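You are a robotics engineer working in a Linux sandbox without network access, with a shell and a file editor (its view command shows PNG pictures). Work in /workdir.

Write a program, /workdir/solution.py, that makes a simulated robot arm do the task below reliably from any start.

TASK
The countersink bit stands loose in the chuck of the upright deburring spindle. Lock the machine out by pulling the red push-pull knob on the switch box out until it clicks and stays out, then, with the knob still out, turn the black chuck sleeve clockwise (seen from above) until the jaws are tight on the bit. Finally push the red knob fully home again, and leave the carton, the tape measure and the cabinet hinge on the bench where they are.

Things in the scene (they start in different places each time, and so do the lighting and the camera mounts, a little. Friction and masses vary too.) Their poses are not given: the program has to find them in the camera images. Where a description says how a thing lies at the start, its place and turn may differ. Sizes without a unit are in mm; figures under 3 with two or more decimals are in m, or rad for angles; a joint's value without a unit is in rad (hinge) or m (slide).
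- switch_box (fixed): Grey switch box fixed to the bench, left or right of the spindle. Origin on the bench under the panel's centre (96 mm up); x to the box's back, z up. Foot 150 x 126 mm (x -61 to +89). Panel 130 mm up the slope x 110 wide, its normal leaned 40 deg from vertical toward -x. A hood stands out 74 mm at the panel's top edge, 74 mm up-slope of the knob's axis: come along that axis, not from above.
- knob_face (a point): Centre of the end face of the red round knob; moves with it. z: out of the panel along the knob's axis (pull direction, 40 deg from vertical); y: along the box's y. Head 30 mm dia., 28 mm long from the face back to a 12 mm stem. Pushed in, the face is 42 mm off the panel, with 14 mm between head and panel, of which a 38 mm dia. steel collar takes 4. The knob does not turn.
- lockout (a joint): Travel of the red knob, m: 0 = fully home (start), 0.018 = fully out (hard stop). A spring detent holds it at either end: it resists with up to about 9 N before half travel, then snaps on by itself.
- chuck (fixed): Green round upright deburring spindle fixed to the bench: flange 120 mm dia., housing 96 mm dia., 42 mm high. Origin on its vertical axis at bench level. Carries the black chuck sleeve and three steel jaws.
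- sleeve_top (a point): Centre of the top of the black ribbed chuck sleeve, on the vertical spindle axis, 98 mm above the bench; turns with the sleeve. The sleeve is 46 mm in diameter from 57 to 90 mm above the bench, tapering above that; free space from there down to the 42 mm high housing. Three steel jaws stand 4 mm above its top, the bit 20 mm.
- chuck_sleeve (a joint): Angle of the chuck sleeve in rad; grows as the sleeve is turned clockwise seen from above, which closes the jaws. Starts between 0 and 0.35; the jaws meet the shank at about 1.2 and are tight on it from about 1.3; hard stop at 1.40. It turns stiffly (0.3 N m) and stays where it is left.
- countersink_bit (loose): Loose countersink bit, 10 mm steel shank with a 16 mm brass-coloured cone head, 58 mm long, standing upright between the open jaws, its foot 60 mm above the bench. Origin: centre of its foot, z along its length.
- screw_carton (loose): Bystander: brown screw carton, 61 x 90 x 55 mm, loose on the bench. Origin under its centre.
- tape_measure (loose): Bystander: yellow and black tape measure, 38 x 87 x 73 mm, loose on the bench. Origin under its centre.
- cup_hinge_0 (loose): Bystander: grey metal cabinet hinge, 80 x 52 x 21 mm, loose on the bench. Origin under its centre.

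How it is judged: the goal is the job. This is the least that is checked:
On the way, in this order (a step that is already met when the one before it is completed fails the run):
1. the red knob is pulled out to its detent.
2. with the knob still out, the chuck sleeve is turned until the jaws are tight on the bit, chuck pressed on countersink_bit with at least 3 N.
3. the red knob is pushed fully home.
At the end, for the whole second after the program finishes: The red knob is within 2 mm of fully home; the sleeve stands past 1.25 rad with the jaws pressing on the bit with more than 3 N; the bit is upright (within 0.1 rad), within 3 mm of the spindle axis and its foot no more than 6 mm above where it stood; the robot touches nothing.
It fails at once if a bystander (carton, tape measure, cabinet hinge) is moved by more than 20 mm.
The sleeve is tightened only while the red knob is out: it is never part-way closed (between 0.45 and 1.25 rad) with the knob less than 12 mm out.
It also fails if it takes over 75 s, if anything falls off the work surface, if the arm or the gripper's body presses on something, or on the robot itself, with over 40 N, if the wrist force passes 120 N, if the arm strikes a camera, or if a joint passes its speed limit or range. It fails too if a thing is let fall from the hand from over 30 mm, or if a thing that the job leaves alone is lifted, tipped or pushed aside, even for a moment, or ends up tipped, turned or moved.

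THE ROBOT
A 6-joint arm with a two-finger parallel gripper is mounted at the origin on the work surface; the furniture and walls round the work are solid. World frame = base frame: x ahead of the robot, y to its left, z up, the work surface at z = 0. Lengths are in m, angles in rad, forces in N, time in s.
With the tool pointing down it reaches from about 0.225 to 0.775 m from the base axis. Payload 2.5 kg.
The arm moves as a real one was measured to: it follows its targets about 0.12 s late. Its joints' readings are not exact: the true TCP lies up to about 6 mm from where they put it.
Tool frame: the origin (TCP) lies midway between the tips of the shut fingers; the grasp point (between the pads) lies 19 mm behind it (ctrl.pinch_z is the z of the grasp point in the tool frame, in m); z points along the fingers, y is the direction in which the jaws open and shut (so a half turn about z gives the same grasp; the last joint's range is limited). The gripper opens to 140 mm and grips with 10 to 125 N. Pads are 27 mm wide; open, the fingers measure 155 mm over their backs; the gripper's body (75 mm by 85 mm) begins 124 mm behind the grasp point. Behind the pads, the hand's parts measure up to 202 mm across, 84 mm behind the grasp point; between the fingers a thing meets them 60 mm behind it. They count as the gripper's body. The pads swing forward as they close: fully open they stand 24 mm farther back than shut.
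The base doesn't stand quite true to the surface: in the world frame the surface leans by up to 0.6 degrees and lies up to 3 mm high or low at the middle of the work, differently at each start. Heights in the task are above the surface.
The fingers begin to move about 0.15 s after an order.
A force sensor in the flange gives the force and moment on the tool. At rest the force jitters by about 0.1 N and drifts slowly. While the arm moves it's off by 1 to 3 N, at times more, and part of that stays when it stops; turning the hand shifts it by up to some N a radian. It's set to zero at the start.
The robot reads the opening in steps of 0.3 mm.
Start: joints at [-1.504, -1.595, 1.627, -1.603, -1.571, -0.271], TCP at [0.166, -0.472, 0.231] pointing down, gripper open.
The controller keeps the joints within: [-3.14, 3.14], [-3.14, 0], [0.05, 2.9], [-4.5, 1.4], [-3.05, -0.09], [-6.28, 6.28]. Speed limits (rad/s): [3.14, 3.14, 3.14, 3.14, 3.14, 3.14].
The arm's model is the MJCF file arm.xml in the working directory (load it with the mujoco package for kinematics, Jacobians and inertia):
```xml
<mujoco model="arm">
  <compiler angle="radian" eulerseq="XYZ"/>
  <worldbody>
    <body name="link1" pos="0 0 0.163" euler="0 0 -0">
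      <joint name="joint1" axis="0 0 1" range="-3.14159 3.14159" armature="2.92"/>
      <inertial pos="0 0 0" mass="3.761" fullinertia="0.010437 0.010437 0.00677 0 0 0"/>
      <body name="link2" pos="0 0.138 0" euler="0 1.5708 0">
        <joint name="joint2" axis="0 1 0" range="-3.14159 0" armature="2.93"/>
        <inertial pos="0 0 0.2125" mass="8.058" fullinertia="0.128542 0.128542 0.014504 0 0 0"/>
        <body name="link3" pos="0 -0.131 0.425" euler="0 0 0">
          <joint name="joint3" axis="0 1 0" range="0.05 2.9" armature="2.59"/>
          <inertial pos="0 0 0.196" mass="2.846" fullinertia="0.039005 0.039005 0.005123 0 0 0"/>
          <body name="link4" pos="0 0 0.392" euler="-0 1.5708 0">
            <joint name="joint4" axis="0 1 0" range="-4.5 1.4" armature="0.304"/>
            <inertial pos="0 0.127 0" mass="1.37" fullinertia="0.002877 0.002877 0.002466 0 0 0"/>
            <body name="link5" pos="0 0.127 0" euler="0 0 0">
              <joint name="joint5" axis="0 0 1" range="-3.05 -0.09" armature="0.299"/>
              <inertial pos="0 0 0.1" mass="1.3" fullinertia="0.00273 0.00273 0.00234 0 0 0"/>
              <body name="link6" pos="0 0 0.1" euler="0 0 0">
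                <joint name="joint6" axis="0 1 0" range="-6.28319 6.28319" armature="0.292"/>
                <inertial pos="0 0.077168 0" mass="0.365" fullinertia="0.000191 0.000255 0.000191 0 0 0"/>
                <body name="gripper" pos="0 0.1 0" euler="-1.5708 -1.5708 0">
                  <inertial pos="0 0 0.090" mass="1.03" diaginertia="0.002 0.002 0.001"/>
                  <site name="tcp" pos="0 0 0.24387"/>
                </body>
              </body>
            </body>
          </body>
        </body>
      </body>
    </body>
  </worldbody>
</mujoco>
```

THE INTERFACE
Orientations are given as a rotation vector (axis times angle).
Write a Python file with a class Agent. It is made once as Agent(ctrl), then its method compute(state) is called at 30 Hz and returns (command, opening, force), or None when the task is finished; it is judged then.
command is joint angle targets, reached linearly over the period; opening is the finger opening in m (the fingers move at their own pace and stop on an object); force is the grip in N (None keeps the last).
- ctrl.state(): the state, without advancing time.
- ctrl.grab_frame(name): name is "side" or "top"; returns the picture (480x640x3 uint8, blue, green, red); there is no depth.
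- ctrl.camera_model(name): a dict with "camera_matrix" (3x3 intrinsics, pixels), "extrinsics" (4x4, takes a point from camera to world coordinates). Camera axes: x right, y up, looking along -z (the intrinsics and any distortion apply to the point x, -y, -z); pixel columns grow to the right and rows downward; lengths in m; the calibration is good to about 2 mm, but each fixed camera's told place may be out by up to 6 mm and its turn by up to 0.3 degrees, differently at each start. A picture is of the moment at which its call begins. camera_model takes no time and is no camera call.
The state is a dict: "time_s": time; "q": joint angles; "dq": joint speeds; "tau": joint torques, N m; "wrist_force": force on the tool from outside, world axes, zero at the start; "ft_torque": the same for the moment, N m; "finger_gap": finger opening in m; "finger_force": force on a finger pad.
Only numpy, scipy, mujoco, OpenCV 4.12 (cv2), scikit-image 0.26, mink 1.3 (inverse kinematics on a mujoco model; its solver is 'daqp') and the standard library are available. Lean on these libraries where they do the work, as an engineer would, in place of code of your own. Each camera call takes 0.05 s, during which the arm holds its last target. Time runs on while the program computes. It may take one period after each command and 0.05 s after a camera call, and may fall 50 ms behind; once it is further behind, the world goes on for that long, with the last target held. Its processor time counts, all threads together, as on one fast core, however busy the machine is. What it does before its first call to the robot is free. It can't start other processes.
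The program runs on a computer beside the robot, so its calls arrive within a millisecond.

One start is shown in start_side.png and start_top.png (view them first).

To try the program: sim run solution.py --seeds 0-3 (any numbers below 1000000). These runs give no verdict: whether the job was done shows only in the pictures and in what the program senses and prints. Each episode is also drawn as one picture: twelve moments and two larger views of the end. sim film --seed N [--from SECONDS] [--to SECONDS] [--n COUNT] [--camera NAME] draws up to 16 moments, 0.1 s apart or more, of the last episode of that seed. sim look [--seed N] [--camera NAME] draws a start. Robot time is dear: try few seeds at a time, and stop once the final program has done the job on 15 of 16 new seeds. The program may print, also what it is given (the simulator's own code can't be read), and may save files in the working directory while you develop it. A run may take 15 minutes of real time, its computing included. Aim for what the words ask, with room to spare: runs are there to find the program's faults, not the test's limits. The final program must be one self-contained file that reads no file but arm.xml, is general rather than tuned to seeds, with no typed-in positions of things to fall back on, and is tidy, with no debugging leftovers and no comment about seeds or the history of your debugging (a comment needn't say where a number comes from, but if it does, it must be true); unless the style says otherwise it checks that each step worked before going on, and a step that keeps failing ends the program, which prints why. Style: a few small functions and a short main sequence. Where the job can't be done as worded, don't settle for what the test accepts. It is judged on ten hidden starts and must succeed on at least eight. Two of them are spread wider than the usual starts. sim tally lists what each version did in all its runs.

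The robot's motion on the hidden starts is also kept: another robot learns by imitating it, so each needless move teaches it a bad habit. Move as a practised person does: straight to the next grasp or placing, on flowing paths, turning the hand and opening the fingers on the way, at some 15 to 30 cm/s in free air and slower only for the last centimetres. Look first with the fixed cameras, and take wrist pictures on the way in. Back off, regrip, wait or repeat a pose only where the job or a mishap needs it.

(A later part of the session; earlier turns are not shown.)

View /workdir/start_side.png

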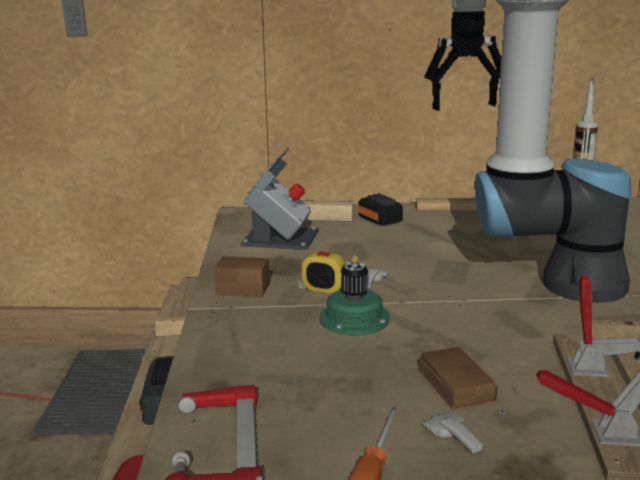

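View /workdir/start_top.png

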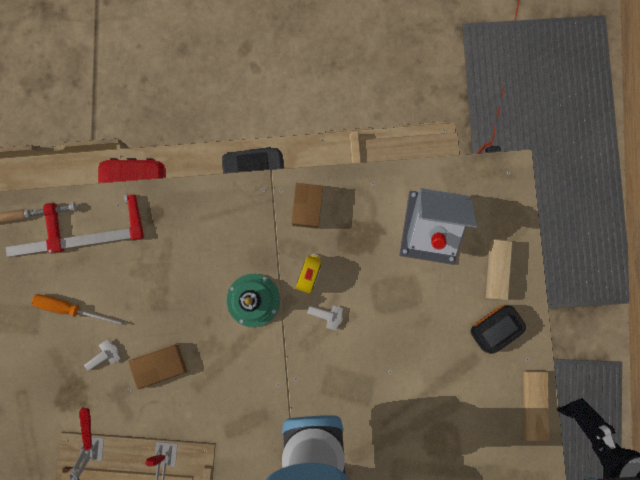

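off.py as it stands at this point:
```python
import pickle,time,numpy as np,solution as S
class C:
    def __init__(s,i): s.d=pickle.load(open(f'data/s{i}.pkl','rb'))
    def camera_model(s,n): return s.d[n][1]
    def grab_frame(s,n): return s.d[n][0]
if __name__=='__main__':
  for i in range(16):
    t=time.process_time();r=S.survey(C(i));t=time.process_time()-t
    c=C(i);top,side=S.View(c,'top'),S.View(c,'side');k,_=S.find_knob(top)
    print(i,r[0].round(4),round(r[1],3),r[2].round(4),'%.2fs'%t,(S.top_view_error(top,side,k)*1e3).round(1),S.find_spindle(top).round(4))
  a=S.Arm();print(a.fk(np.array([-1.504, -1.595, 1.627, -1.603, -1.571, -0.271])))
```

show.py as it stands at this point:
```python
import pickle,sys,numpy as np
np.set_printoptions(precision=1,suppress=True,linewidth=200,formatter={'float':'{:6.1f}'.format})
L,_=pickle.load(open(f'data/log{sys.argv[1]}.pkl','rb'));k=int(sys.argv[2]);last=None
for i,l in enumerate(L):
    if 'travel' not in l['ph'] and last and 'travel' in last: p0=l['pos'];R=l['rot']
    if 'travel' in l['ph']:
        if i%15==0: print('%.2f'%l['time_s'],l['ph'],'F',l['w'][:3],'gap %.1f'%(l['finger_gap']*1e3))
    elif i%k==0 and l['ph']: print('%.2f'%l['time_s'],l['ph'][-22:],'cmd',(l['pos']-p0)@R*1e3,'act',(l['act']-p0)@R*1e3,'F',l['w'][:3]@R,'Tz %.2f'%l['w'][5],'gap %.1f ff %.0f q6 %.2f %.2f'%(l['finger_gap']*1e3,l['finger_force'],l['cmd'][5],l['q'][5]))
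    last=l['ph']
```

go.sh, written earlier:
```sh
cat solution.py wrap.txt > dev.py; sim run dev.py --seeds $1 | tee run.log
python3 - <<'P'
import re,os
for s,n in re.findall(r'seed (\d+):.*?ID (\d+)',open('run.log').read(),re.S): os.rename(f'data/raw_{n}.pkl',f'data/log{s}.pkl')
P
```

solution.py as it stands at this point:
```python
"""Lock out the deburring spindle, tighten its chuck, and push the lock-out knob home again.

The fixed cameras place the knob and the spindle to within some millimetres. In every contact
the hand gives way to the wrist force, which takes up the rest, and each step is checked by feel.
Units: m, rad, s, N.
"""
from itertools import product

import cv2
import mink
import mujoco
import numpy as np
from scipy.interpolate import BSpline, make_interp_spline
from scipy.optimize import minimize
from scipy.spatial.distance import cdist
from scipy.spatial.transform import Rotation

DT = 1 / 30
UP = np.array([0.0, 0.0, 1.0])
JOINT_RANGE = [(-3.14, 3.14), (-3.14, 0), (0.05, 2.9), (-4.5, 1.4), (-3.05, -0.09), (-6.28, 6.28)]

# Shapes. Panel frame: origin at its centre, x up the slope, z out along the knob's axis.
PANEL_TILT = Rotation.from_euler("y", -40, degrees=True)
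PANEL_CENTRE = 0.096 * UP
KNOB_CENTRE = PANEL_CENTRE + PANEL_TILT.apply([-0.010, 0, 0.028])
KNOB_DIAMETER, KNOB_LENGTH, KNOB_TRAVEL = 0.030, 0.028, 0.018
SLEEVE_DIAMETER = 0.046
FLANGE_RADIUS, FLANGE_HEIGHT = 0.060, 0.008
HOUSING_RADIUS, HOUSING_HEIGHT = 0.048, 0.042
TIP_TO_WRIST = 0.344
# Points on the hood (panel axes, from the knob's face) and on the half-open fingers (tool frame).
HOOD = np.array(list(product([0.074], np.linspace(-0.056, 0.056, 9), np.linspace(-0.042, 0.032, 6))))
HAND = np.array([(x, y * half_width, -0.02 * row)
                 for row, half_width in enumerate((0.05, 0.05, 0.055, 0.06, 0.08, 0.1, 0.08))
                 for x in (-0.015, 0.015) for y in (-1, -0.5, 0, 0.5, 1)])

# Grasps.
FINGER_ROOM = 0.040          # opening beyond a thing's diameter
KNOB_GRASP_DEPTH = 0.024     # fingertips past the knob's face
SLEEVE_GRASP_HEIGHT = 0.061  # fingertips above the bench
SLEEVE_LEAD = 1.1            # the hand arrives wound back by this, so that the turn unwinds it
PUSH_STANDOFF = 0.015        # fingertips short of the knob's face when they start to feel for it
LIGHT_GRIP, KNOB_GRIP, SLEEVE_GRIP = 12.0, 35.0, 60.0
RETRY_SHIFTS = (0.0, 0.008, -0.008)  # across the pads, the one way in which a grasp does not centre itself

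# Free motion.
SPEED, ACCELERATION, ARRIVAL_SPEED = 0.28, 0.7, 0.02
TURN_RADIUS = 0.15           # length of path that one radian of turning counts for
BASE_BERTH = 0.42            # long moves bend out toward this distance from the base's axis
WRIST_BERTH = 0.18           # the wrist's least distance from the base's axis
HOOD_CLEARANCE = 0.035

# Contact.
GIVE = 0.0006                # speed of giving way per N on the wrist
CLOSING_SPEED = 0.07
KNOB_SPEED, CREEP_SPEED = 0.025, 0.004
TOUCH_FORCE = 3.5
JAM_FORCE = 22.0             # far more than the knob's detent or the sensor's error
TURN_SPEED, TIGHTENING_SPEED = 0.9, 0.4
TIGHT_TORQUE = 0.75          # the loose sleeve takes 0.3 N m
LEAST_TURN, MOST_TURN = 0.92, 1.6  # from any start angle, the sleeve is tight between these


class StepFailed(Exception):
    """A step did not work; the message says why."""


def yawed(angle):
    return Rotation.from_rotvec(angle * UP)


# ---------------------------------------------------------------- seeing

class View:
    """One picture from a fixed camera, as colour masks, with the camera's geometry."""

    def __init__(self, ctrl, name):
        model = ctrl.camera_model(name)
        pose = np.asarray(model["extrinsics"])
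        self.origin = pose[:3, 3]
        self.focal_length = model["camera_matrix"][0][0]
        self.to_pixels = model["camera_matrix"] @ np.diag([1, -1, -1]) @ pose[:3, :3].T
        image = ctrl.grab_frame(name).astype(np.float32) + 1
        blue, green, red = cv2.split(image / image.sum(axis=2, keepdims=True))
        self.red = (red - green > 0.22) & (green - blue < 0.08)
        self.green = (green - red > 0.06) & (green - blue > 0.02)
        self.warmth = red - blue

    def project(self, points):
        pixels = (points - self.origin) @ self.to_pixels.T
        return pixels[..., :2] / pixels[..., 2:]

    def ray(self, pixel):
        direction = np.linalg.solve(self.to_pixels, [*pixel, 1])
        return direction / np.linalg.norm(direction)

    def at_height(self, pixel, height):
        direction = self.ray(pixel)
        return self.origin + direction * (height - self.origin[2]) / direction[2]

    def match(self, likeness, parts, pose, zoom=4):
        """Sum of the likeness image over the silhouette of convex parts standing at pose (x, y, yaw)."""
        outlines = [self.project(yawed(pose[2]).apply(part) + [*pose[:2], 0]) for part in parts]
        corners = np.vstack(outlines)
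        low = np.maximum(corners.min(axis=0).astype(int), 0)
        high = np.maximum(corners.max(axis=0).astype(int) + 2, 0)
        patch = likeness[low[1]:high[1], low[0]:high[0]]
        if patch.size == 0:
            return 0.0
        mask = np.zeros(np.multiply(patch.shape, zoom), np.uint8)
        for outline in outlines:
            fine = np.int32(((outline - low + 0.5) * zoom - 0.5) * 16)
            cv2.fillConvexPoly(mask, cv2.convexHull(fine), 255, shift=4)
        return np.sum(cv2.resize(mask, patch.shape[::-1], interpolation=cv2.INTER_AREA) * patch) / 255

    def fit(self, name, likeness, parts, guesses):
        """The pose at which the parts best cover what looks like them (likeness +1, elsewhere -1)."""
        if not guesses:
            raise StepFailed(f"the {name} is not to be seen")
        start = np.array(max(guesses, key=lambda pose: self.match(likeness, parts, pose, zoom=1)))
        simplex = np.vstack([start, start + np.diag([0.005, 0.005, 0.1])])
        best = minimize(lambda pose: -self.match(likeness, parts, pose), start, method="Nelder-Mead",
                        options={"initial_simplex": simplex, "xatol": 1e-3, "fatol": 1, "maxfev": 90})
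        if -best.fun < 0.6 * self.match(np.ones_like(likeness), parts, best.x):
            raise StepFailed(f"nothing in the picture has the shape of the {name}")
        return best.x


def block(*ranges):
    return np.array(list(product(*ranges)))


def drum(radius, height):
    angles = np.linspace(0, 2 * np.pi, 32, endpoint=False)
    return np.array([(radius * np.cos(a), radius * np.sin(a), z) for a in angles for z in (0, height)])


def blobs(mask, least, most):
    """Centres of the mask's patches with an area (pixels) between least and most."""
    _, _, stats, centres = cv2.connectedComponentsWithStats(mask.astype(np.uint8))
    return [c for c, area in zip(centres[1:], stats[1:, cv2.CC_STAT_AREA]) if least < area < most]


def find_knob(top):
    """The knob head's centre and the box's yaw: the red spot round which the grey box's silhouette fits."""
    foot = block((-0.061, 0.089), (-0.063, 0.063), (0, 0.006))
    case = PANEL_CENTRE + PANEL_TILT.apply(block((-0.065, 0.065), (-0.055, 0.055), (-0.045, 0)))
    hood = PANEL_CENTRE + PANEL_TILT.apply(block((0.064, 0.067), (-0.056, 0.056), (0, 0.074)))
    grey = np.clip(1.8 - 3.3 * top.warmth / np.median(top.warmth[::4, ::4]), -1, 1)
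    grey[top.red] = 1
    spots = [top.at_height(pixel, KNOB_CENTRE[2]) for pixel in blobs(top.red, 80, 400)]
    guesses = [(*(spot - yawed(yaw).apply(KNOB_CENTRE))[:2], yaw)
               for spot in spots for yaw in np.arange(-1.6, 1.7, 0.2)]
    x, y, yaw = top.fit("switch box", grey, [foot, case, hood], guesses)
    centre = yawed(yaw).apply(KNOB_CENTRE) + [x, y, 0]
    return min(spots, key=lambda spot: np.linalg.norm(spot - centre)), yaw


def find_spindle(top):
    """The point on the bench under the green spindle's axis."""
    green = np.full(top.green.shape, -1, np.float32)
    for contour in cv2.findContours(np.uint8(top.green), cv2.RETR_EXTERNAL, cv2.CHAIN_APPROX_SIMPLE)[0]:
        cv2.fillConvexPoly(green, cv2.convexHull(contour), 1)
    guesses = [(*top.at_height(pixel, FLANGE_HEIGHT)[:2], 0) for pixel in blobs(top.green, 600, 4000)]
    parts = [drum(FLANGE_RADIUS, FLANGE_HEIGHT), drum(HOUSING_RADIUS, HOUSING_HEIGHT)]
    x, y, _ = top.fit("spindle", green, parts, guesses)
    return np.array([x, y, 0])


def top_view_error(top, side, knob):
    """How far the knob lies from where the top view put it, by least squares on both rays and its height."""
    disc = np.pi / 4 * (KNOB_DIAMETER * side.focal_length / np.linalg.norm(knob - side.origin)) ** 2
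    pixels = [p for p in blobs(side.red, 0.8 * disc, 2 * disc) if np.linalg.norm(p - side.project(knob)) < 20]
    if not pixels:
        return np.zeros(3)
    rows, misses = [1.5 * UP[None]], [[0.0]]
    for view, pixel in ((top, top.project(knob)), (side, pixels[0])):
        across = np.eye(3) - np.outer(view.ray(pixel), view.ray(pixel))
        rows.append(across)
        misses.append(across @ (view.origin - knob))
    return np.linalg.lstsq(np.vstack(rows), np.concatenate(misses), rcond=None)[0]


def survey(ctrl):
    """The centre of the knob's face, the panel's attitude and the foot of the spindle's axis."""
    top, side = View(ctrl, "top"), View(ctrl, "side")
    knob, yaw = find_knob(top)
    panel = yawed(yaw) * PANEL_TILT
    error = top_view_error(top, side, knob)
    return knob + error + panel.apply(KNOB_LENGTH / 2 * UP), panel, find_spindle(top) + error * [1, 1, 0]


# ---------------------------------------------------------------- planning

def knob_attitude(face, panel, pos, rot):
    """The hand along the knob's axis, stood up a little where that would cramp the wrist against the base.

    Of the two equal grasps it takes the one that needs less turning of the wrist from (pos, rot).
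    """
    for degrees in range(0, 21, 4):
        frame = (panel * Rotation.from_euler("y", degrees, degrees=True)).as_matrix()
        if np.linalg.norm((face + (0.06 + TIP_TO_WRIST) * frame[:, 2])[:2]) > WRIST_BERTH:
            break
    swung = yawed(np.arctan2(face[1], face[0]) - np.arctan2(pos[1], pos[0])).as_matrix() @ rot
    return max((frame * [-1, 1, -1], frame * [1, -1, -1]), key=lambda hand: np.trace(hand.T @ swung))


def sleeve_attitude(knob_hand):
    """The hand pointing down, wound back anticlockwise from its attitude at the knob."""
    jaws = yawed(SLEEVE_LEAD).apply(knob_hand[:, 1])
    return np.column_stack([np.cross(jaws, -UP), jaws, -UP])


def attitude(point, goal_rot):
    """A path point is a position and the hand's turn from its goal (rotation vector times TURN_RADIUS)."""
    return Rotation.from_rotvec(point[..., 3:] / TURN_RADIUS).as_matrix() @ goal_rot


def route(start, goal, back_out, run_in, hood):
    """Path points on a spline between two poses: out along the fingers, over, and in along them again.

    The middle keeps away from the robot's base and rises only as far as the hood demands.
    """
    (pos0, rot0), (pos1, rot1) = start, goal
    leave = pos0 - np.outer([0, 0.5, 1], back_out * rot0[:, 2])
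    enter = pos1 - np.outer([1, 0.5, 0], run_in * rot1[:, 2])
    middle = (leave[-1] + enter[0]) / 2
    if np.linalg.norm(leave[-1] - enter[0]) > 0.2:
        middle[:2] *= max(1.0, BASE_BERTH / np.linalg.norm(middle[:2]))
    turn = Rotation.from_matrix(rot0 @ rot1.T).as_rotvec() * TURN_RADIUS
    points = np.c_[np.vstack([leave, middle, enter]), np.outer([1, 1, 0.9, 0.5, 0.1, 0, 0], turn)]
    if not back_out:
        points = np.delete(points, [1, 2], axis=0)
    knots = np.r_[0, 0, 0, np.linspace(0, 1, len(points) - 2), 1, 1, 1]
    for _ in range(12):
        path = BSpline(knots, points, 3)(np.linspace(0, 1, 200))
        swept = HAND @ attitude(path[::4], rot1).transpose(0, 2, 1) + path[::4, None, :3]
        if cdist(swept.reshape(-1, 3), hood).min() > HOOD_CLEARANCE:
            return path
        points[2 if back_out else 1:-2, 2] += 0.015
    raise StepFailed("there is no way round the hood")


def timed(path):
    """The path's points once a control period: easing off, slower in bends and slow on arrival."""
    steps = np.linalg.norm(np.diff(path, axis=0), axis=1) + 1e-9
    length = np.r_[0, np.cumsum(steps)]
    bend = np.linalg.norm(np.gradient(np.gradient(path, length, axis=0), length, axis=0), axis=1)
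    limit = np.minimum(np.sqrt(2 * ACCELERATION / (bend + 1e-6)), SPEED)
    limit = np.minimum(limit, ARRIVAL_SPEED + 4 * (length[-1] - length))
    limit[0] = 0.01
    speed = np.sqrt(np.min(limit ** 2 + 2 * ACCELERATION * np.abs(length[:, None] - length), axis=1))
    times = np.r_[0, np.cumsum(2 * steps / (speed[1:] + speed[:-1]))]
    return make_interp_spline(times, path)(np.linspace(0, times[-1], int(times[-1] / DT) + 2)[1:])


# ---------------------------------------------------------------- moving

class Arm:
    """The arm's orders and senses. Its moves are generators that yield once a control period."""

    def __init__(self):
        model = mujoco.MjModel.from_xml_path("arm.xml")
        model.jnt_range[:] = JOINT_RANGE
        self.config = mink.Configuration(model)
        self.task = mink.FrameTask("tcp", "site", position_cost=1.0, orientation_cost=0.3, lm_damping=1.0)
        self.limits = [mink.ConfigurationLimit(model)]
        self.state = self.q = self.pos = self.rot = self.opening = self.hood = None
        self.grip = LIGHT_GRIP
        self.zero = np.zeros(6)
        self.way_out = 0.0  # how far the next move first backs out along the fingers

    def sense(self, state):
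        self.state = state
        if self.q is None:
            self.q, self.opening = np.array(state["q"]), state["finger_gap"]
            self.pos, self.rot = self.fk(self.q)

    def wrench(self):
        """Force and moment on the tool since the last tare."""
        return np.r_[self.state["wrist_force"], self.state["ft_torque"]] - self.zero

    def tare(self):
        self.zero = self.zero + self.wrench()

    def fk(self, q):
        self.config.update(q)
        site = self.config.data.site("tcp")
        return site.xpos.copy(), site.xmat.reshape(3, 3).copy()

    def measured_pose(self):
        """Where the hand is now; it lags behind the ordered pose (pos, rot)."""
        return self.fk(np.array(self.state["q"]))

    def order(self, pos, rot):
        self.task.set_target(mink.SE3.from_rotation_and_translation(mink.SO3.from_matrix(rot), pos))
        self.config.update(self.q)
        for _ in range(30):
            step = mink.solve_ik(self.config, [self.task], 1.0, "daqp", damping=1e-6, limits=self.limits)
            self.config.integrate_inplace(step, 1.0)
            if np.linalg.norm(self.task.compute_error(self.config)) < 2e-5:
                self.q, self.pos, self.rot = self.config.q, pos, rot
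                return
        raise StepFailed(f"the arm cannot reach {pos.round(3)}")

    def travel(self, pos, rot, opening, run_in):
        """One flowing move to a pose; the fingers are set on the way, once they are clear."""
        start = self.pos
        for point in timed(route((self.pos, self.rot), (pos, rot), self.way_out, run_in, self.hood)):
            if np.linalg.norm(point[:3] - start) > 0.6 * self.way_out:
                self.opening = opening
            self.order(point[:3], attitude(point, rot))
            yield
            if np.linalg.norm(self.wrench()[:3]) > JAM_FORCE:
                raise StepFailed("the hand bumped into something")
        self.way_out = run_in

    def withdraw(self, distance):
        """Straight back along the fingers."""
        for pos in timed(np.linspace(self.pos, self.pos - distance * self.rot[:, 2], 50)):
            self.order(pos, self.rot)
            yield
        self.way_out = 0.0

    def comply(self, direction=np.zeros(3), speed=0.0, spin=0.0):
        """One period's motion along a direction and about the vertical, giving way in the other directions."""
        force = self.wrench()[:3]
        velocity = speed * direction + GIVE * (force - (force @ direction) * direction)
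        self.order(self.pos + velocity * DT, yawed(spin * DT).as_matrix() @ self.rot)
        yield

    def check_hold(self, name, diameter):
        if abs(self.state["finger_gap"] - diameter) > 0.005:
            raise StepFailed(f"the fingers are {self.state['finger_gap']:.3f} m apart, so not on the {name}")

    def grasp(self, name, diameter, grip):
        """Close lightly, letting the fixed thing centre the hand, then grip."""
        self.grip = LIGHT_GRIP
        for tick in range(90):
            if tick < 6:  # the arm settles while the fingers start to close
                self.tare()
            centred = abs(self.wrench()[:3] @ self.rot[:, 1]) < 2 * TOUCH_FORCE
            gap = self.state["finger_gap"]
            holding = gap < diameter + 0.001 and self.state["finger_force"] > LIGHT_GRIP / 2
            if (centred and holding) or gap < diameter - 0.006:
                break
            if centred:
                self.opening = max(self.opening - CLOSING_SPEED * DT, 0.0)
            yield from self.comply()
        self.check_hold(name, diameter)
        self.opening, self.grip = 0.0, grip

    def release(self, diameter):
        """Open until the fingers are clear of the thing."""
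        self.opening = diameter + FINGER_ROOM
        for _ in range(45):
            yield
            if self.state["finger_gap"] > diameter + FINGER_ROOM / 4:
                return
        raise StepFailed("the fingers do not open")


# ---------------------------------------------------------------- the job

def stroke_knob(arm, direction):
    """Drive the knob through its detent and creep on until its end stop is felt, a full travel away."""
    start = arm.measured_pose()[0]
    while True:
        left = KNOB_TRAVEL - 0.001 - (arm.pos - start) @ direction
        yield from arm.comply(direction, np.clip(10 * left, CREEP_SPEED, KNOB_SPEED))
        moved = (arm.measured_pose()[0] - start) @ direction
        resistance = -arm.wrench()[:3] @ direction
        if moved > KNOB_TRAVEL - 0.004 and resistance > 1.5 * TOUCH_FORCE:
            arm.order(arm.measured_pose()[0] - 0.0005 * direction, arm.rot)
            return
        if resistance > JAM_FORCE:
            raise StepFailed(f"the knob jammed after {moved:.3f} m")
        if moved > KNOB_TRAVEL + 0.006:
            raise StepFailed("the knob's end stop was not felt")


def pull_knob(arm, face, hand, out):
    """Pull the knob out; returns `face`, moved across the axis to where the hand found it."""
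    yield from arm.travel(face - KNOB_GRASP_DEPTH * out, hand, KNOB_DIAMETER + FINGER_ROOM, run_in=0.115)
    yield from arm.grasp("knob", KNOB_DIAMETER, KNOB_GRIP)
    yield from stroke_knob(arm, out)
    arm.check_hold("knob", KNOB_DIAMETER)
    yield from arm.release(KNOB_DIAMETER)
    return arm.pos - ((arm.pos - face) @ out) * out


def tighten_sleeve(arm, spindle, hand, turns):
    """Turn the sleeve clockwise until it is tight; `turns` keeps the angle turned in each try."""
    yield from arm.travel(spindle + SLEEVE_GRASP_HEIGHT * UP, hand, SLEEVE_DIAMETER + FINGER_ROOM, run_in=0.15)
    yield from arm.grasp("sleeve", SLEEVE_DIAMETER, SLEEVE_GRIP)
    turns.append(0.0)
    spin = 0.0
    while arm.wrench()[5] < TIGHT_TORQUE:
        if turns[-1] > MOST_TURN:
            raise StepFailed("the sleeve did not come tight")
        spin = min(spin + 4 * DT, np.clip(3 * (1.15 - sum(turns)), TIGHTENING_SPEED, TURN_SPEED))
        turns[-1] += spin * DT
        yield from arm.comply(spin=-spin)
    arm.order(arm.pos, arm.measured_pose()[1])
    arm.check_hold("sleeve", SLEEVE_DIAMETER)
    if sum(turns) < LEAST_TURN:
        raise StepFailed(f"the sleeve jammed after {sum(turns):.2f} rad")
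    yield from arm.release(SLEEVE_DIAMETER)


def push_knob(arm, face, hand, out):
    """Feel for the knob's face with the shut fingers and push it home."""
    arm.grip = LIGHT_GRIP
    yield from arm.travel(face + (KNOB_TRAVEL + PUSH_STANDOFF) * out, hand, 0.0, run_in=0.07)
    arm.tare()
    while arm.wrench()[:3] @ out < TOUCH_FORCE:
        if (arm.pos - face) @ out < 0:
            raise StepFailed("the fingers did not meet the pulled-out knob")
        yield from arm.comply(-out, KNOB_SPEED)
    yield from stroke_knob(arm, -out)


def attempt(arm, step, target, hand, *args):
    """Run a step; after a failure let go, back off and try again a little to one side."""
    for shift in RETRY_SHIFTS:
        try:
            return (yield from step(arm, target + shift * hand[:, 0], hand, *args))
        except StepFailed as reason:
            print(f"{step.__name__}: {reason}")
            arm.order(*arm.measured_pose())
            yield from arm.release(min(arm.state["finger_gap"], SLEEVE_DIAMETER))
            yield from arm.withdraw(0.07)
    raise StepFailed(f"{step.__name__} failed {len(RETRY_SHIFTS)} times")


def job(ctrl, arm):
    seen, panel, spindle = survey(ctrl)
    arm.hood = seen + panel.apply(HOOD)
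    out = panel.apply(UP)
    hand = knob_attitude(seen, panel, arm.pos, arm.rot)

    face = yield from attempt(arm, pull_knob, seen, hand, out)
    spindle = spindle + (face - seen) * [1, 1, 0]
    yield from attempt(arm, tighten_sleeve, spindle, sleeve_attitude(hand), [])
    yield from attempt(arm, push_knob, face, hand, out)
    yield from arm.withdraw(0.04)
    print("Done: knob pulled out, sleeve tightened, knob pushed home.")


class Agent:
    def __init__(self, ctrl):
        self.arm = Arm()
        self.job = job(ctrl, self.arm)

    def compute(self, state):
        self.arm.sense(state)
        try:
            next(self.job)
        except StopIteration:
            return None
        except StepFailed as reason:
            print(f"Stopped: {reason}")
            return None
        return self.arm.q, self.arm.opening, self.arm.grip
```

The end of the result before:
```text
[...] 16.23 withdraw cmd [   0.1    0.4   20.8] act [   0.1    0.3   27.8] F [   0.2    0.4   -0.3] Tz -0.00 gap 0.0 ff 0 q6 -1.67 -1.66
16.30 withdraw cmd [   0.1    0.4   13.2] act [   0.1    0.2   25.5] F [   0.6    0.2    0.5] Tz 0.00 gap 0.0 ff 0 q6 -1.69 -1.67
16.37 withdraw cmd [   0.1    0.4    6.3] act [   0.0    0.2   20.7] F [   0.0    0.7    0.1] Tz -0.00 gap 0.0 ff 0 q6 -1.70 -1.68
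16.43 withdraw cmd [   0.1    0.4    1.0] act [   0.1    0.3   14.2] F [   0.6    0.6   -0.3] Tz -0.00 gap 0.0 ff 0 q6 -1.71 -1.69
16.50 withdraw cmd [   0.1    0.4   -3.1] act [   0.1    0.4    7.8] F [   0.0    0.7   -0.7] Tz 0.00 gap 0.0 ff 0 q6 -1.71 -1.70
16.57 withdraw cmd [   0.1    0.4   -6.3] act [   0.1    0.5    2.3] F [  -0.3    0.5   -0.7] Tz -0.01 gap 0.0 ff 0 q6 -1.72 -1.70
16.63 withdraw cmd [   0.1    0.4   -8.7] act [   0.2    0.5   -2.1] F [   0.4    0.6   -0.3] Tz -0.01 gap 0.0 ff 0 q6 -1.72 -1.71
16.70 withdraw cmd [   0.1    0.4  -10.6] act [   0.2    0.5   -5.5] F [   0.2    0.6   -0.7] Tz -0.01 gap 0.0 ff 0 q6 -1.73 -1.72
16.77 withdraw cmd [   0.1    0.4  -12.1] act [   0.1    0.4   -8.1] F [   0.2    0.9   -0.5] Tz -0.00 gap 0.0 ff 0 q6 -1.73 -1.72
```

```bash
cd /workdir; python3 - <<'E'
s=open('solution.py').read()
s=s.replace("""            if centred:
                self.opening = max""","""            self.opening = max""")
s=s.replace("resistance > 1.5 * TOUCH_FORCE","resistance > STOP_FORCE").replace("JAM_FORCE = 22.0             # far more than the knob's detent or the sensor's error","STOP_FORCE = 11.0            # more than the knob's detent can resist\nJAM_FORCE = 25.0")
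s=s.replace("CLOSING_SPEED = 0.07","CLOSING_SPEED = 0.08")
open('solution.py','w').write(s)
E
cat > summ.py <<'E'
import pickle,sys,numpy as np,solution as S
for sd in sys.argv[1:]:
    L,im=pickle.load(open(f'data/log{sd}.pkl','rb'))
    ph=lambda k:[l for l in L if k in l['ph']]
    g=ph('pull_knob/grasp');st=ph('pull_knob/stroke');R=g[0]['rot']
    W=np.array([np.r_[l['w'][:3]@R,l['w'][3:]@R] for l in g+st]);
    dx=(W[:,1]@W[:,5])/(W[:,1]@W[:,1])
    dy=(st[-1]['act']-g[0]['pos'])@R
    sg=ph('sleeve/grasp');t=ph('tighten_sleeve/comply');R2=sg[0]['rot']
    # sleeve axis from the circle the hand follows
    A=np.vstack([np.c_[np.eye(2),l['rot'][:2,0]] for l in t[8:]]);b=np.concatenate([l['act'][:2] for l in t[8:]]);c=np.linalg.lstsq(A,b,rcond=None)[0]
    off=(np.r_[c[:2],0]-sg[0]['pos']*[1,1,0])@R2
    Tz=np.array([l['w'][5] for l in t+ph('sleeve/release')]);turn=t[-1]['q'][5]-t[0]['q'][5]
    p=ph('push_knob/comply');ps=ph('push_knob/stroke');pk=lambda x:max(np.linalg.norm(l['w'][:3]) for l in x)
    z=R[:,2]
    print(f"{sd}: knob dx {dx*1e3:.1f} (Fy {abs(W[:,1]).max():.0f}) dy {dy[1]*1e3:.1f} pull {(st[0]['act']-st[-1]['act'])@z*1e3:.1f} | sleeve off {off[0]*1e3:.1f},{off[1]*1e3:.1f} turn {turn:.2f} T free {np.median(Tz):.2f} pre {Tz[len(t)-3]:.2f} max {Tz.max():.1f} F {pk(t):.0f} | face dz {((ps[0]['act']-p[0]['pos'])@z-.015)*1e3:.1f} detent {-min(l['w'][:3]@z for l in ps[:8]):.1f} push {(ps[-1]['act']-ps[0]['act'])@z*1e3:.1f} | trav F {pk(ph('travel')):.0f} maxdt {np.diff([l['time_s'] for l in L])[1:].max():.3f}")
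E
for s in 7 9-11; do bash go.sh $s; done; python3 summ.py 1 2 7 9 10 11
```

```text
seed 7: ran (16.93 s)
  peaks (forces smoothed over 0.04 s; joint_speed as a share of its limit): {'wrist_N': 18.22, 'joint_speed': 0.55}
  printed:
    Done: knob pulled out, sleeve tightened, knob pushed home.
    ID 4466953
seed 7 drawn, picture: /workdir/pics/film_22_7.png
1 run
seed 9: ran (16.57 s)
  peaks (forces smoothed over 0.04 s; joint_speed as a share of its limit): {'wrist_N': 25.69, 'joint_speed': 0.5}
  printed:
    Done: knob pulled out, sleeve tightened, knob pushed home.
    ID 4357719
seed 10: ran (18.23 s)
  peaks (forces smoothed over 0.04 s; joint_speed as a share of its limit): {'wrist_N': 27.31, 'joint_speed': 0.47}
  printed:
    Done: knob pulled out, sleeve tightened, knob pushed home.
    ID 4509419
seed 11: ran (18.07 s)
  peaks (forces smoothed over 0.04 s; joint_speed as a share of its limit): {'wrist_N': 17.73, 'joint_speed': 0.5}
  printed:
    Done: knob pulled out, sleeve tightened, knob pushed home.
    ID 4240219
seed 9 drawn, picture: /workdir/pics/film_25_9.png
seed 10 drawn, picture: /workdir/pics/film_25_10.png
seed 11 drawn, picture: /workdir/pics/film_25_11.png
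3 run
1: knob dx -0.5 (Fy 26) dy 10.1 pull 18.7 | sleeve off -0.9,-0.7 turn 1.12 T free 0.34 pre 0.45 max 2.4 F 12 | face dz -4.5 detent 8.7 push 17.8 | trav F 6 maxdt 0.033
2: knob dx 1.4 (Fy 23) dy 5.7 pull 18.3 | sleeve off -2.7,-5.5 turn 1.17 T free 0.33 pre 0.43 max 2.5 F 17 | face dz -7.0 detent 7.2 push 17.4 | trav F 4 maxdt 0.033
7: knob dx 5.0 (Fy 19) dy 2.7 pull 18.2 | sleeve off -0.5,0.8 turn 1.24 T free 0.32 pre 0.41 max 2.5 F 10 | face dz -2.8 detent 7.1 push 18.1 | trav F 4 maxdt 0.033
9: knob dx -0.1 (Fy 25) dy 7.1 pull 18.3 | sleeve off -1.2,-5.3 turn 1.11 T free 0.35 pre 0.48 max 2.7 F 16 | face dz -7.8 detent 7.7 push 17.7 | trav F 4 maxdt 0.033
10: knob dx 7.9 (Fy 23) dy 3.6 pull 17.7 | sleeve off -0.0,3.6 turn 1.13 T free 0.32 pre 0.42 max 2.5 F 14 | face dz -2.0 detent 7.7 push 17.8 | trav F 3 maxdt 0.033
11: knob dx 8.1 (Fy 16) dy 2.1 pull 18.3 | sleeve off -1.3,-0.6 turn 1.30 T free 0.32 pre 0.44 max 2.4 F 21 | face dz -0.3 detent 7.9 push 18.1 | trav F 5 maxdt 0.033
```

View /workdir/pics/film_25_10.png

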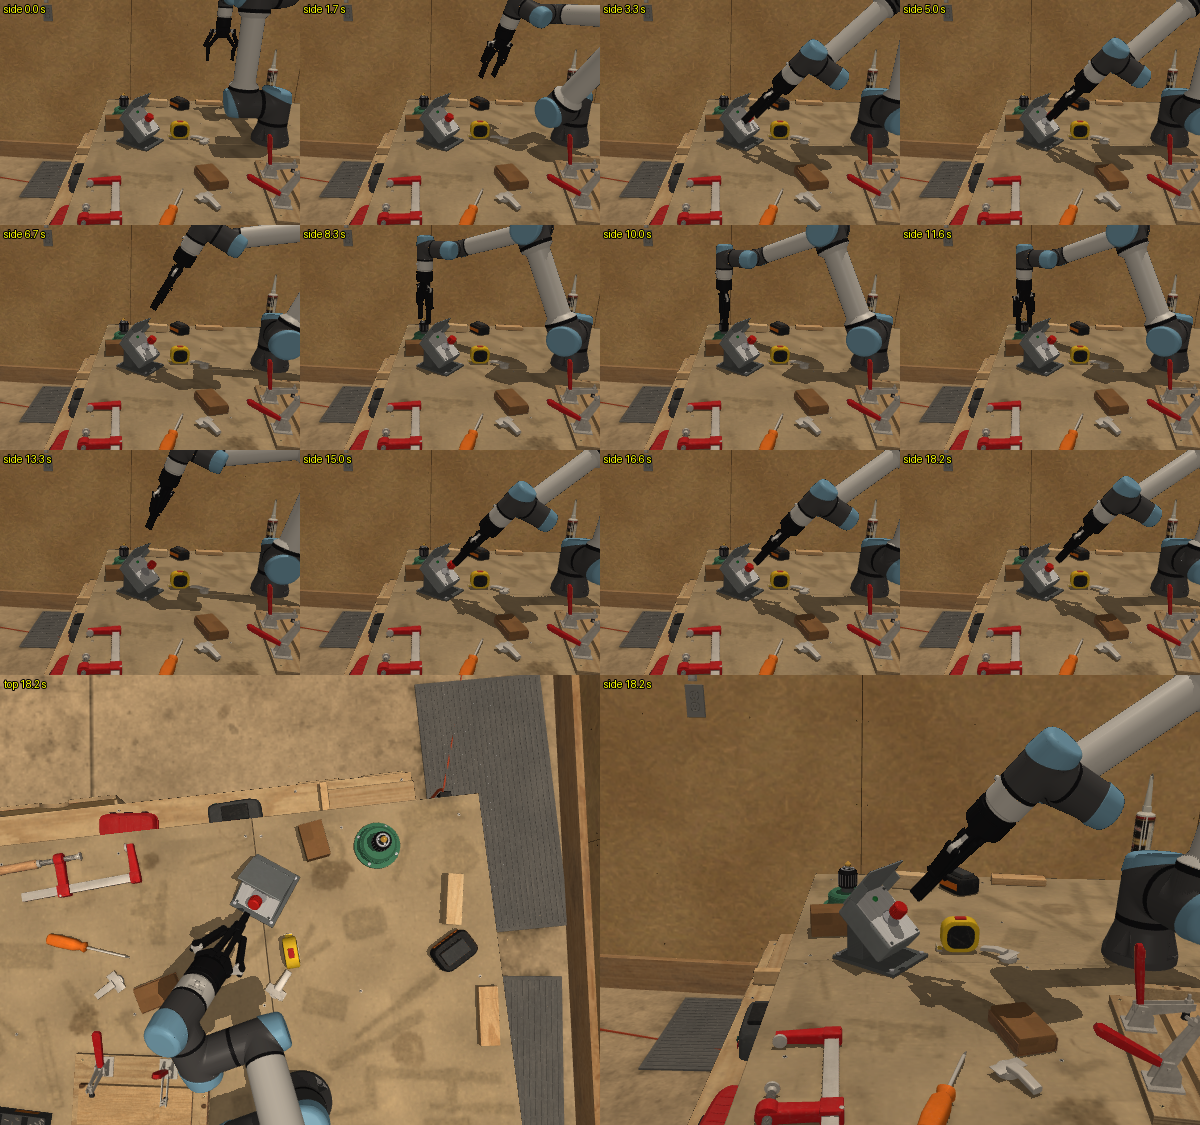

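```bash
cd /workdir; cat > bias.py <<'E'
import pickle,sys,numpy as np,solution as S
from off import C
np.set_printoptions(precision=1,suppress=True,formatter={'float':'{:5.1f}'.format})
for sd in sys.argv[1:]:
    L,im=pickle.load(open(f'data/log{sd}.pkl','rb'))
    ph=lambda k:[l for l in L if k in l['ph']]
    g=ph('pull_knob/grasp');st=ph('pull_knob/stroke');R=g[0]['rot'];z=R[:,2]
    W=np.array([np.r_[l['w'][:3]@R,l['w'][3:]@R] for l in g+st]);dx=(W[:,1]@W[:,5])/(W[:,1]@W[:,1])
    dy=((st[-1]['act']-g[0]['pos'])@R)[1];p=ph('push_knob/comply');ps=ph('push_knob/stroke');dz=(ps[0]['act']-p[0]['pos'])@z-.015
    e=R@[dx,dy,dz];true=g[0]['pos']-.024*z+e+.014*z
    c=C(int(sd));top,side=S.View(c,'top'),S.View(c,'side');k,_=S.find_knob(top)
    px=min(S.blobs(side.red,60,900),key=lambda q:np.linalg.norm(q-side.project(k)));d=side.ray(px);es=(true-side.origin)-d*((true-side.origin)@d)
    d=top.ray(top.project(k));et=(true-top.origin)-d*((true-top.origin)@d)
    t=ph('tighten_sleeve/comply');A=np.vstack([np.c_[np.eye(2),l['rot'][:2,0]] for l in t[8:]]);b=np.concatenate([l['act'][:2] for l in t[8:]]);cc=np.linalg.lstsq(A,b,rcond=None)[0]
    print(sd,'toolx',R[:,0],'err',e*1e3,'top',et*1e3,'side',es*1e3,'spindle vs top',(cc[:2]-S.find_spindle(top)[:2])*1e3)
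E
python3 bias.py 1 2 7 9 10 11
```

```text
1 toolx [  0.6   0.5   0.6] err [  3.8  -9.9   3.1] top [  4.6 -10.6   2.2] side [  2.2  -0.9   3.6] spindle vs top [  6.4  -9.2]
2 toolx [  0.8   0.1   0.6] err [ -3.0  -6.0   6.3] top [ -1.7  -3.3  -0.6] side [ -4.0  -5.0  10.8] spindle vs top [ -5.0  -4.3]
7 toolx [  0.7  -0.3   0.6] err [  1.0  -3.2   5.3] top [  0.9  -3.9   0.4] side [  1.1  -1.5   4.7] spindle vs top [ -1.1  -3.6]
9 toolx [  0.8   0.0   0.6] err [ -4.9  -7.2   5.9] top [ -4.9  -5.2  -0.0] side [ -4.6  -5.1  14.3] spindle vs top [ -5.7  -3.7]
10 toolx [  0.7  -0.4   0.6] err [  2.3  -5.5   6.6] top [  3.2  -5.3  -0.3] side [  1.7  -2.3   6.6] spindle vs top [  0.7  -6.6]
11 toolx [  0.8  -0.1   0.6] err [  5.8  -2.7   5.4] top [ 15.4  -1.4   1.3] side [ -3.0  -2.6   6.0] spindle vs top [  7.6  -1.6]
```

```bash
cd /workdir; python3 - <<'E'
s=open('solution.py').read()
s=s.replace("""
# Shapes.""","""HAND_EYE = np.array([0.0, -0.0045, 0.0045])  # from where the cameras put a thing to where the joints find it

# Shapes.""")
s=s.replace("""    error = top_view_error(top, side, knob)
    return knob + error + panel.apply(KNOB_LENGTH / 2 * UP), panel, find_spindle(top) + error * [1, 1, 0]
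""","""    error = top_view_error(top, side, knob)
    face = knob + error + panel.apply(KNOB_LENGTH / 2 * UP)
    spindle = find_spindle(top) + error * [1, 1, 0]
    return face + HAND_EYE, panel, spindle + HAND_EYE
""")
open('solution.py','w').write(s)
f=s.replace("    arm.hood = seen","    seen = seen + panel.apply([-0.020,0,0])\n    arm.hood = seen")
open('fault.py','w').write(f+open('wrap.txt').read())
E
sim run fault.py --seeds 3; mv data/raw_* data/logf.pkl; python3 show.py f 4 | head -70
```

```text
seed 3: ran (17.4 s)
  peaks (forces smoothed over 0.04 s; joint_speed as a share of its limit): {'wrist_N': 28.46, 'joint_speed': 0.39}
  printed:
    Done: knob pulled out, sleeve tightened, knob pushed home.
    ID 4392958
seed 3 drawn, picture: /workdir/pics/film_26_3.png
1 run
0.00 attempt/pull_knob/travel F [   0.0    0.0    0.0] gap 139.9
0.60 attempt/pull_knob/travel F [  -0.9    0.7    0.4] gap 70.0
1.10 attempt/pull_knob/travel F [  -0.2    0.4   -0.7] gap 70.0
1.60 attempt/pull_knob/travel F [  -1.6   -0.9    1.1] gap 70.0
2.10 attempt/pull_knob/travel F [  -2.2   -0.3   -0.3] gap 70.0
2.60 attempt/pull_knob/travel F [  -1.1    0.1   -1.2] gap 70.0
2.77 pull_knob/grasp/comply cmd [   0.0    0.0    0.0] act [  -0.1   -0.1   -0.7] F [   0.0    0.0    0.0] Tz 0.00 gap 70.0 ff 0 q6 -1.00 -1.00
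2.90 pull_knob/grasp/comply cmd [   0.0    0.0    0.0] act [  -0.0   -0.0   -0.0] F [   0.3    0.1   -0.0] Tz -0.01 gap 63.1 ff 0 q6 -1.00 -1.00
3.03 pull_knob/grasp/comply cmd [   0.0    0.0    0.0] act [   0.0   -0.0    0.0] F [   0.1    0.2   -0.1] Tz 0.00 gap 52.5 ff 0 q6 -1.00 -1.00
3.17 pull_knob/grasp/comply cmd [   0.0    0.0   -0.0] act [   0.0    0.0    0.0] F [  -0.1   -1.1   -1.7] Tz 0.47 gap 41.9 ff 1 q6 -1.00 -1.00
3.30 pull_knob/grasp/comply cmd [  -0.4   -1.5   -1.6] act [   0.1   -1.9    0.1] F [  -4.8  -20.4  -19.9] Tz 5.02 gap 35.5 ff 11 q6 -1.00 -1.00
3.43 pull_knob/grasp/comply cmd [  -0.5   -3.3   -2.5] act [  -0.1   -4.1   -0.7] F [  -0.3  -22.9   -4.5] Tz 5.24 gap 30.2 ff 11 q6 -1.00 -1.00
3.57 pull_knob/grasp/comply cmd [  -0.3   -4.8   -2.1] act [  -0.2   -5.9   -1.3] F [   4.1  -13.7    8.2] Tz 2.99 gap 27.6 ff 11 q6 -0.99 -1.00
3.70 pull_knob/grasp/comply cmd [  -0.1   -5.5   -1.5] act [  -0.1   -6.2   -1.4] F [   2.2   -7.1    6.7] Tz 1.54 gap 27.6 ff 12 q6 -0.99 -1.00
3.83 nob/stroke_knob/comply cmd [   0.1   -5.9   -4.8] act [  -0.1   -6.5   -1.5] F [   2.4   -3.5    9.0] Tz 0.63 gap 25.4 ff 41 q6 -1.00 -0.99
3.97 nob/stroke_knob/comply cmd [   0.2   -6.1   -8.1] act [  -0.1   -6.5   -4.2] F [   1.1   -2.3    7.4] Tz 0.30 gap 25.4 ff 41 q6 -1.00 -1.00
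4.10 nob/stroke_knob/comply cmd [   0.3   -6.2  -11.5] act [  -0.1   -6.6   -7.5] F [  -0.5   -1.9    4.2] Tz 0.30 gap 25.4 ff 42 q6 -1.01 -1.00
4.23 nob/stroke_knob/comply cmd [   0.2   -6.4  -14.8] act [  -0.1   -6.6  -10.9] F [  -1.4   -2.3    1.3] Tz 0.41 gap 25.4 ff 42 q6 -1.01 -1.01
4.37 nob/stroke_knob/comply cmd [   0.0   -6.6  -17.5] act [  -0.1   -6.6  -14.4] F [  -2.4   -2.0   -2.5] Tz 0.46 gap 25.4 ff 42 q6 -1.02 -1.01
4.50 nob/stroke_knob/comply cmd [  -0.2   -6.8  -18.2] act [  -0.2   -6.6  -17.1] F [  -2.7   -2.4   -4.8] Tz 0.47 gap 25.4 ff 42 q6 -1.02 -1.01
4.63 nob/stroke_knob/comply cmd [  -0.4   -6.9  -18.8] act [  -0.2   -6.7  -18.2] F [  -1.9   -1.8   -5.2] Tz 0.28 gap 25.4 ff 42 q6 -1.02 -1.02
4.77 nob/stroke_knob/comply cmd [  -0.5   -7.0  -19.3] act [  -0.3   -6.7  -18.9] F [  -1.4   -1.1   -5.4] Tz 0.10 gap 25.4 ff 42 q6 -1.02 -1.02
4.90 nob/stroke_knob/comply cmd [  -0.4   -6.9  -19.8] act [  -0.4   -6.8  -19.3] F [   2.9    3.8    9.8] Tz -1.08 gap 25.4 ff 41 q6 -1.02 -1.02
5.03 empt/pull_knob/release cmd [  -0.4   -6.9  -18.9] act [  -0.3   -6.8  -19.2] F [   1.8    2.0    3.8] Tz -0.63 gap 25.4 ff 41 q6 -1.02 -1.02
5.60 attempt/tighten_sleeve/travel F [   0.5   -0.1   -1.2] gap 70.0
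6.10 attempt/tighten_sleeve/travel F [  -0.0   -1.2    0.1] gap 86.1
6.60 attempt/tighten_sleeve/travel F [  -0.1   -0.6    1.7] gap 86.1
7.10 attempt/tighten_sleeve/travel F [   0.6    0.4    1.0] gap 86.1
7.60 attempt/tighten_sleeve/travel F [  -0.7   -0.9    0.1] gap 86.1
7.97 en_sleeve/grasp/comply cmd [   0.0    0.0    0.0] act [  -0.0   -0.0   -2.2] F [   0.0    0.0    0.0] Tz 0.00 gap 86.1 ff 0 q6 -1.33 -1.33
8.10 en_sleeve/grasp/comply cmd [   0.0    0.0    0.0] act [  -0.0   -0.1   -0.2] F [   0.0    0.0    0.0] Tz 0.00 gap 84.3 ff 0 q6 -1.33 -1.33
8.23 en_sleeve/grasp/comply cmd [  -0.0   -0.0   -0.0] act [  -0.0   -0.0   -0.0] F [  -0.0   -0.1   -0.0] Tz 0.01 gap 73.7 ff 0 q6 -1.33 -1.33
8.37 en_sleeve/grasp/comply cmd [  -0.0   -0.0   -0.0] act [  -0.0   -0.0   -0.0] F [  -0.3   -0.2   -0.1] Tz 0.01 gap 63.1 ff 0 q6 -1.33 -1.33
8.50 en_sleeve/grasp/comply cmd [  -0.0   -0.0   -0.0] act [  -0.0   -0.0   -0.0] F [  -0.3   -0.2   -0.0] Tz -0.00 gap 52.5 ff 0 q6 -1.33 -1.33
8.63 en_sleeve/grasp/comply cmd [   0.0    0.8    0.1] act [  -0.0    1.2   -0.4] F [   1.3   10.2    4.4] Tz 0.07 gap 44.8 ff 15 q6 -1.33 -1.33
8.77 /tighten_sleeve/comply cmd [  -0.0    1.1   -0.3] act [  -0.0    1.5   -0.7] F [  -1.8   -0.5  -12.0] Tz 0.17 gap 42.7 ff 61 q6 -1.31 -1.33
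8.90 /tighten_sleeve/comply cmd [  -0.1    1.0   -0.9] act [  -0.1    1.5   -0.8] F [  -0.9    1.1   -2.1] Tz 0.32 gap 42.7 ff 60 q6 -1.21 -1.30
9.03 /tighten_sleeve/comply cmd [  -0.1    1.2   -0.7] act [  -0.1    1.3   -0.9] F [   1.4    1.7    1.8] Tz 0.32 gap 42.7 ff 60 q6 -1.09 -1.21
9.17 /tighten_sleeve/comply cmd [  -0.0    1.2   -0.9] act [  -0.0    1.1   -0.8] F [   0.3   -2.1   -3.8] Tz 0.32 gap 42.7 ff 60 q6 -0.97 -1.10
9.30 /tighten_sleeve/comply cmd [  -0.0    0.9   -1.1] act [   0.1    0.9   -0.9] F [   0.4   -2.8   -2.1] Tz 0.33 gap 42.7 ff 60 q6 -0.85 -0.98
9.43 /tighten_sleeve/comply cmd [   0.1    0.8   -1.1] act [   0.2    0.6   -0.9] F [   1.7   -2.3    0.6] Tz 0.32 gap 42.7 ff 60 q6 -0.73 -0.86
9.57 /tighten_sleeve/comply cmd [   0.2    0.7   -1.1] act [   0.4    0.4   -0.9] F [   1.4   -1.4   -0.6] Tz 0.31 gap 42.7 ff 60 q6 -0.61 -0.74
9.70 /tighten_sleeve/comply cmd [   0.3    0.5   -1.1] act [   0.5    0.1   -0.9] F [   1.5   -2.4   -0.2] Tz 0.33 gap 42.7 ff 60 q6 -0.49 -0.62
9.83 /tighten_sleeve/comply cmd [   0.5    0.3   -1.1] act [   0.8   -0.1   -0.9] F [   1.8   -2.1    0.4] Tz 0.32 gap 42.7 ff 60 q6 -0.38 -0.50
9.97 /tighten_sleeve/comply cmd [   0.6    0.2   -1.1] act [   1.0   -0.2   -0.9] F [   1.5   -1.5    1.1] Tz 0.32 gap 42.7 ff 60 q6 -0.31 -0.40
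10.10 /tighten_sleeve/comply cmd [   0.8    0.0   -1.0] act [   1.1   -0.3   -0.9] F [   2.2   -1.1    0.5] Tz 0.33 gap 42.7 ff 60 q6 -0.26 -0.32
10.23 /tighten_sleeve/comply cmd [   0.9   -0.1   -1.1] act [   1.3   -0.4   -0.9] F [   0.4   -1.0    0.1] Tz 0.35 gap 42.7 ff 60 q6 -0.21 -0.27
10.37 /tighten_sleeve/comply cmd [   0.9   -0.2   -1.0] act [   1.4   -0.5   -0.9] F [   1.2   -1.8    1.1] Tz 0.40 gap 42.7 ff 60 q6 -0.15 -0.21
10.50 /tighten_sleeve/comply cmd [   1.0   -0.3   -1.0] act [   1.5   -0.5   -0.9] F [   1.1   -1.2   -0.5] Tz 0.44 gap 42.7 ff 60 q6 -0.10 -0.16
10.63 tighten_sleeve/release cmd [   1.1   -0.3   -1.0] act [   1.6   -0.6   -0.9] F [   0.1   -2.2   -3.0] Tz 2.56 gap 42.7 ff 61 q6 -0.12 -0.11
10.77 tighten_sleeve/release cmd [   1.1   -0.3   -1.0] act [   1.5   -0.7   -0.9] F [  -1.0   -1.5    7.6] Tz 0.60 gap 45.0 ff 14 q6 -0.12 -0.11
11.10 attempt/push_knob/travel F [   0.7    1.2   -1.3] gap 86.1
11.60 attempt/push_knob/travel F [   0.8    2.4    0.6] gap 59.6
12.10 attempt/push_knob/travel F [   0.1    0.9    0.6] gap 0.0
12.60 attempt/push_knob/travel F [   0.2    1.0    0.3] gap 0.0
13.10 attempt/push_knob/travel F [   0.4    0.6   -0.7] gap 0.0
13.43 tempt/push_knob/comply cmd [   0.0    0.0    0.8] act [  -0.1   -0.0   -2.9] F [   0.3    0.1    0.4] Tz -0.01 gap 0.0 ff 0 q6 -1.08 -1.08
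13.57 tempt/push_knob/comply cmd [  -0.0   -0.0    4.2] act [   0.0   -0.0    0.5] F [  -0.7   -0.4    0.3] Tz -0.00 gap 0.0 ff 0 q6 -1.07 -1.08
13.70 tempt/push_knob/comply cmd [  -0.0   -0.0    7.5] act [  -0.0   -0.0    3.9] F [   0.0   -0.2    0.0] Tz -0.01 gap 0.0 ff 0 q6 -1.06 -1.07
13.83 tempt/push_knob/comply cmd [  -0.0   -0.0   10.8] act [  -0.0   -0.0    7.2] F [   0.4   -0.1    0.2] Tz -0.01 gap 0.0 ff 0 q6 -1.06 -1.06
13.97 tempt/push_knob/comply cmd [  -0.0   -0.0   14.2] act [  -0.0   -0.0   10.6] F [  -0.2   -0.1    0.2] Tz -0.00 gap 0.0 ff 0 q6 -1.05 -1.06
14.10 tempt/push_knob/comply cmd [  -0.1   -0.1   17.5] act [  -0.0   -0.0   13.9] F [  -0.4   -0.6   -0.2] Tz -0.00 gap 0.0 ff 0 q6 -1.05 -1.05
14.23 tempt/push_knob/comply cmd [  -0.1   -0.1   20.8] act [  -0.1   -0.1   17.2] F [  -0.1   -0.1    0.4] Tz 0.00 gap 0.0 ff 0 q6 -1.04 -1.05
14.37 nob/stroke_knob/comply cmd [  -0.2   -0.2   24.2] act [  -0.0   -0.0   20.4] F [  -1.1   -1.7   -6.2] Tz 0.40 gap 0.0 ff 3 q6 -1.04 -1.04
14.50 nob/stroke_knob/comply cmd [  -0.2   -0.3   27.5] act [  -0.0   -0.1   23.7] F [  -0.4   -1.0   -3.8] Tz 0.11 gap 0.0 ff 2 q6 -1.03 -1.04
14.63 nob/stroke_knob/comply cmd [  -0.2   -0.3   30.8] act [  -0.0   -0.2   27.1] F [  -0.0    0.3   -0.7] Tz -0.10 gap -0.0 ff 0 q6 -1.03 -1.03
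14.77 nob/stroke_knob/comply cmd [  -0.3   -0.4   34.2] act [  -0.2   -0.3   30.5] F [  -0.6   -0.2    0.0] Tz 0.00 gap -0.0 ff 0 q6 -1.02 -1.03
14.90 nob/stroke_knob/comply cmd [  -0.3   -0.4   35.5] act [  -0.3   -0.4   33.7] F [  -0.6    0.0    0.1] Tz 0.00 gap -0.0 ff 0 q6 -1.02 -1.02
15.03 nob/stroke_knob/comply cmd [  -0.3   -0.4   36.0] act [  -0.3   -0.4   35.3] F [  -0.6    0.0    0.3] Tz -0.00 gap -0.0 ff 0 q6 -1.02 -1.02
15.17 nob/stroke_knob/comply cmd [  -0.3   -0.4   36.6] act [  -0.3   -0.4   36.0] F [   0.1   -0.2   -0.0] Tz -0.01 gap -0.0 ff 0 q6 -1.02 -1.02
```

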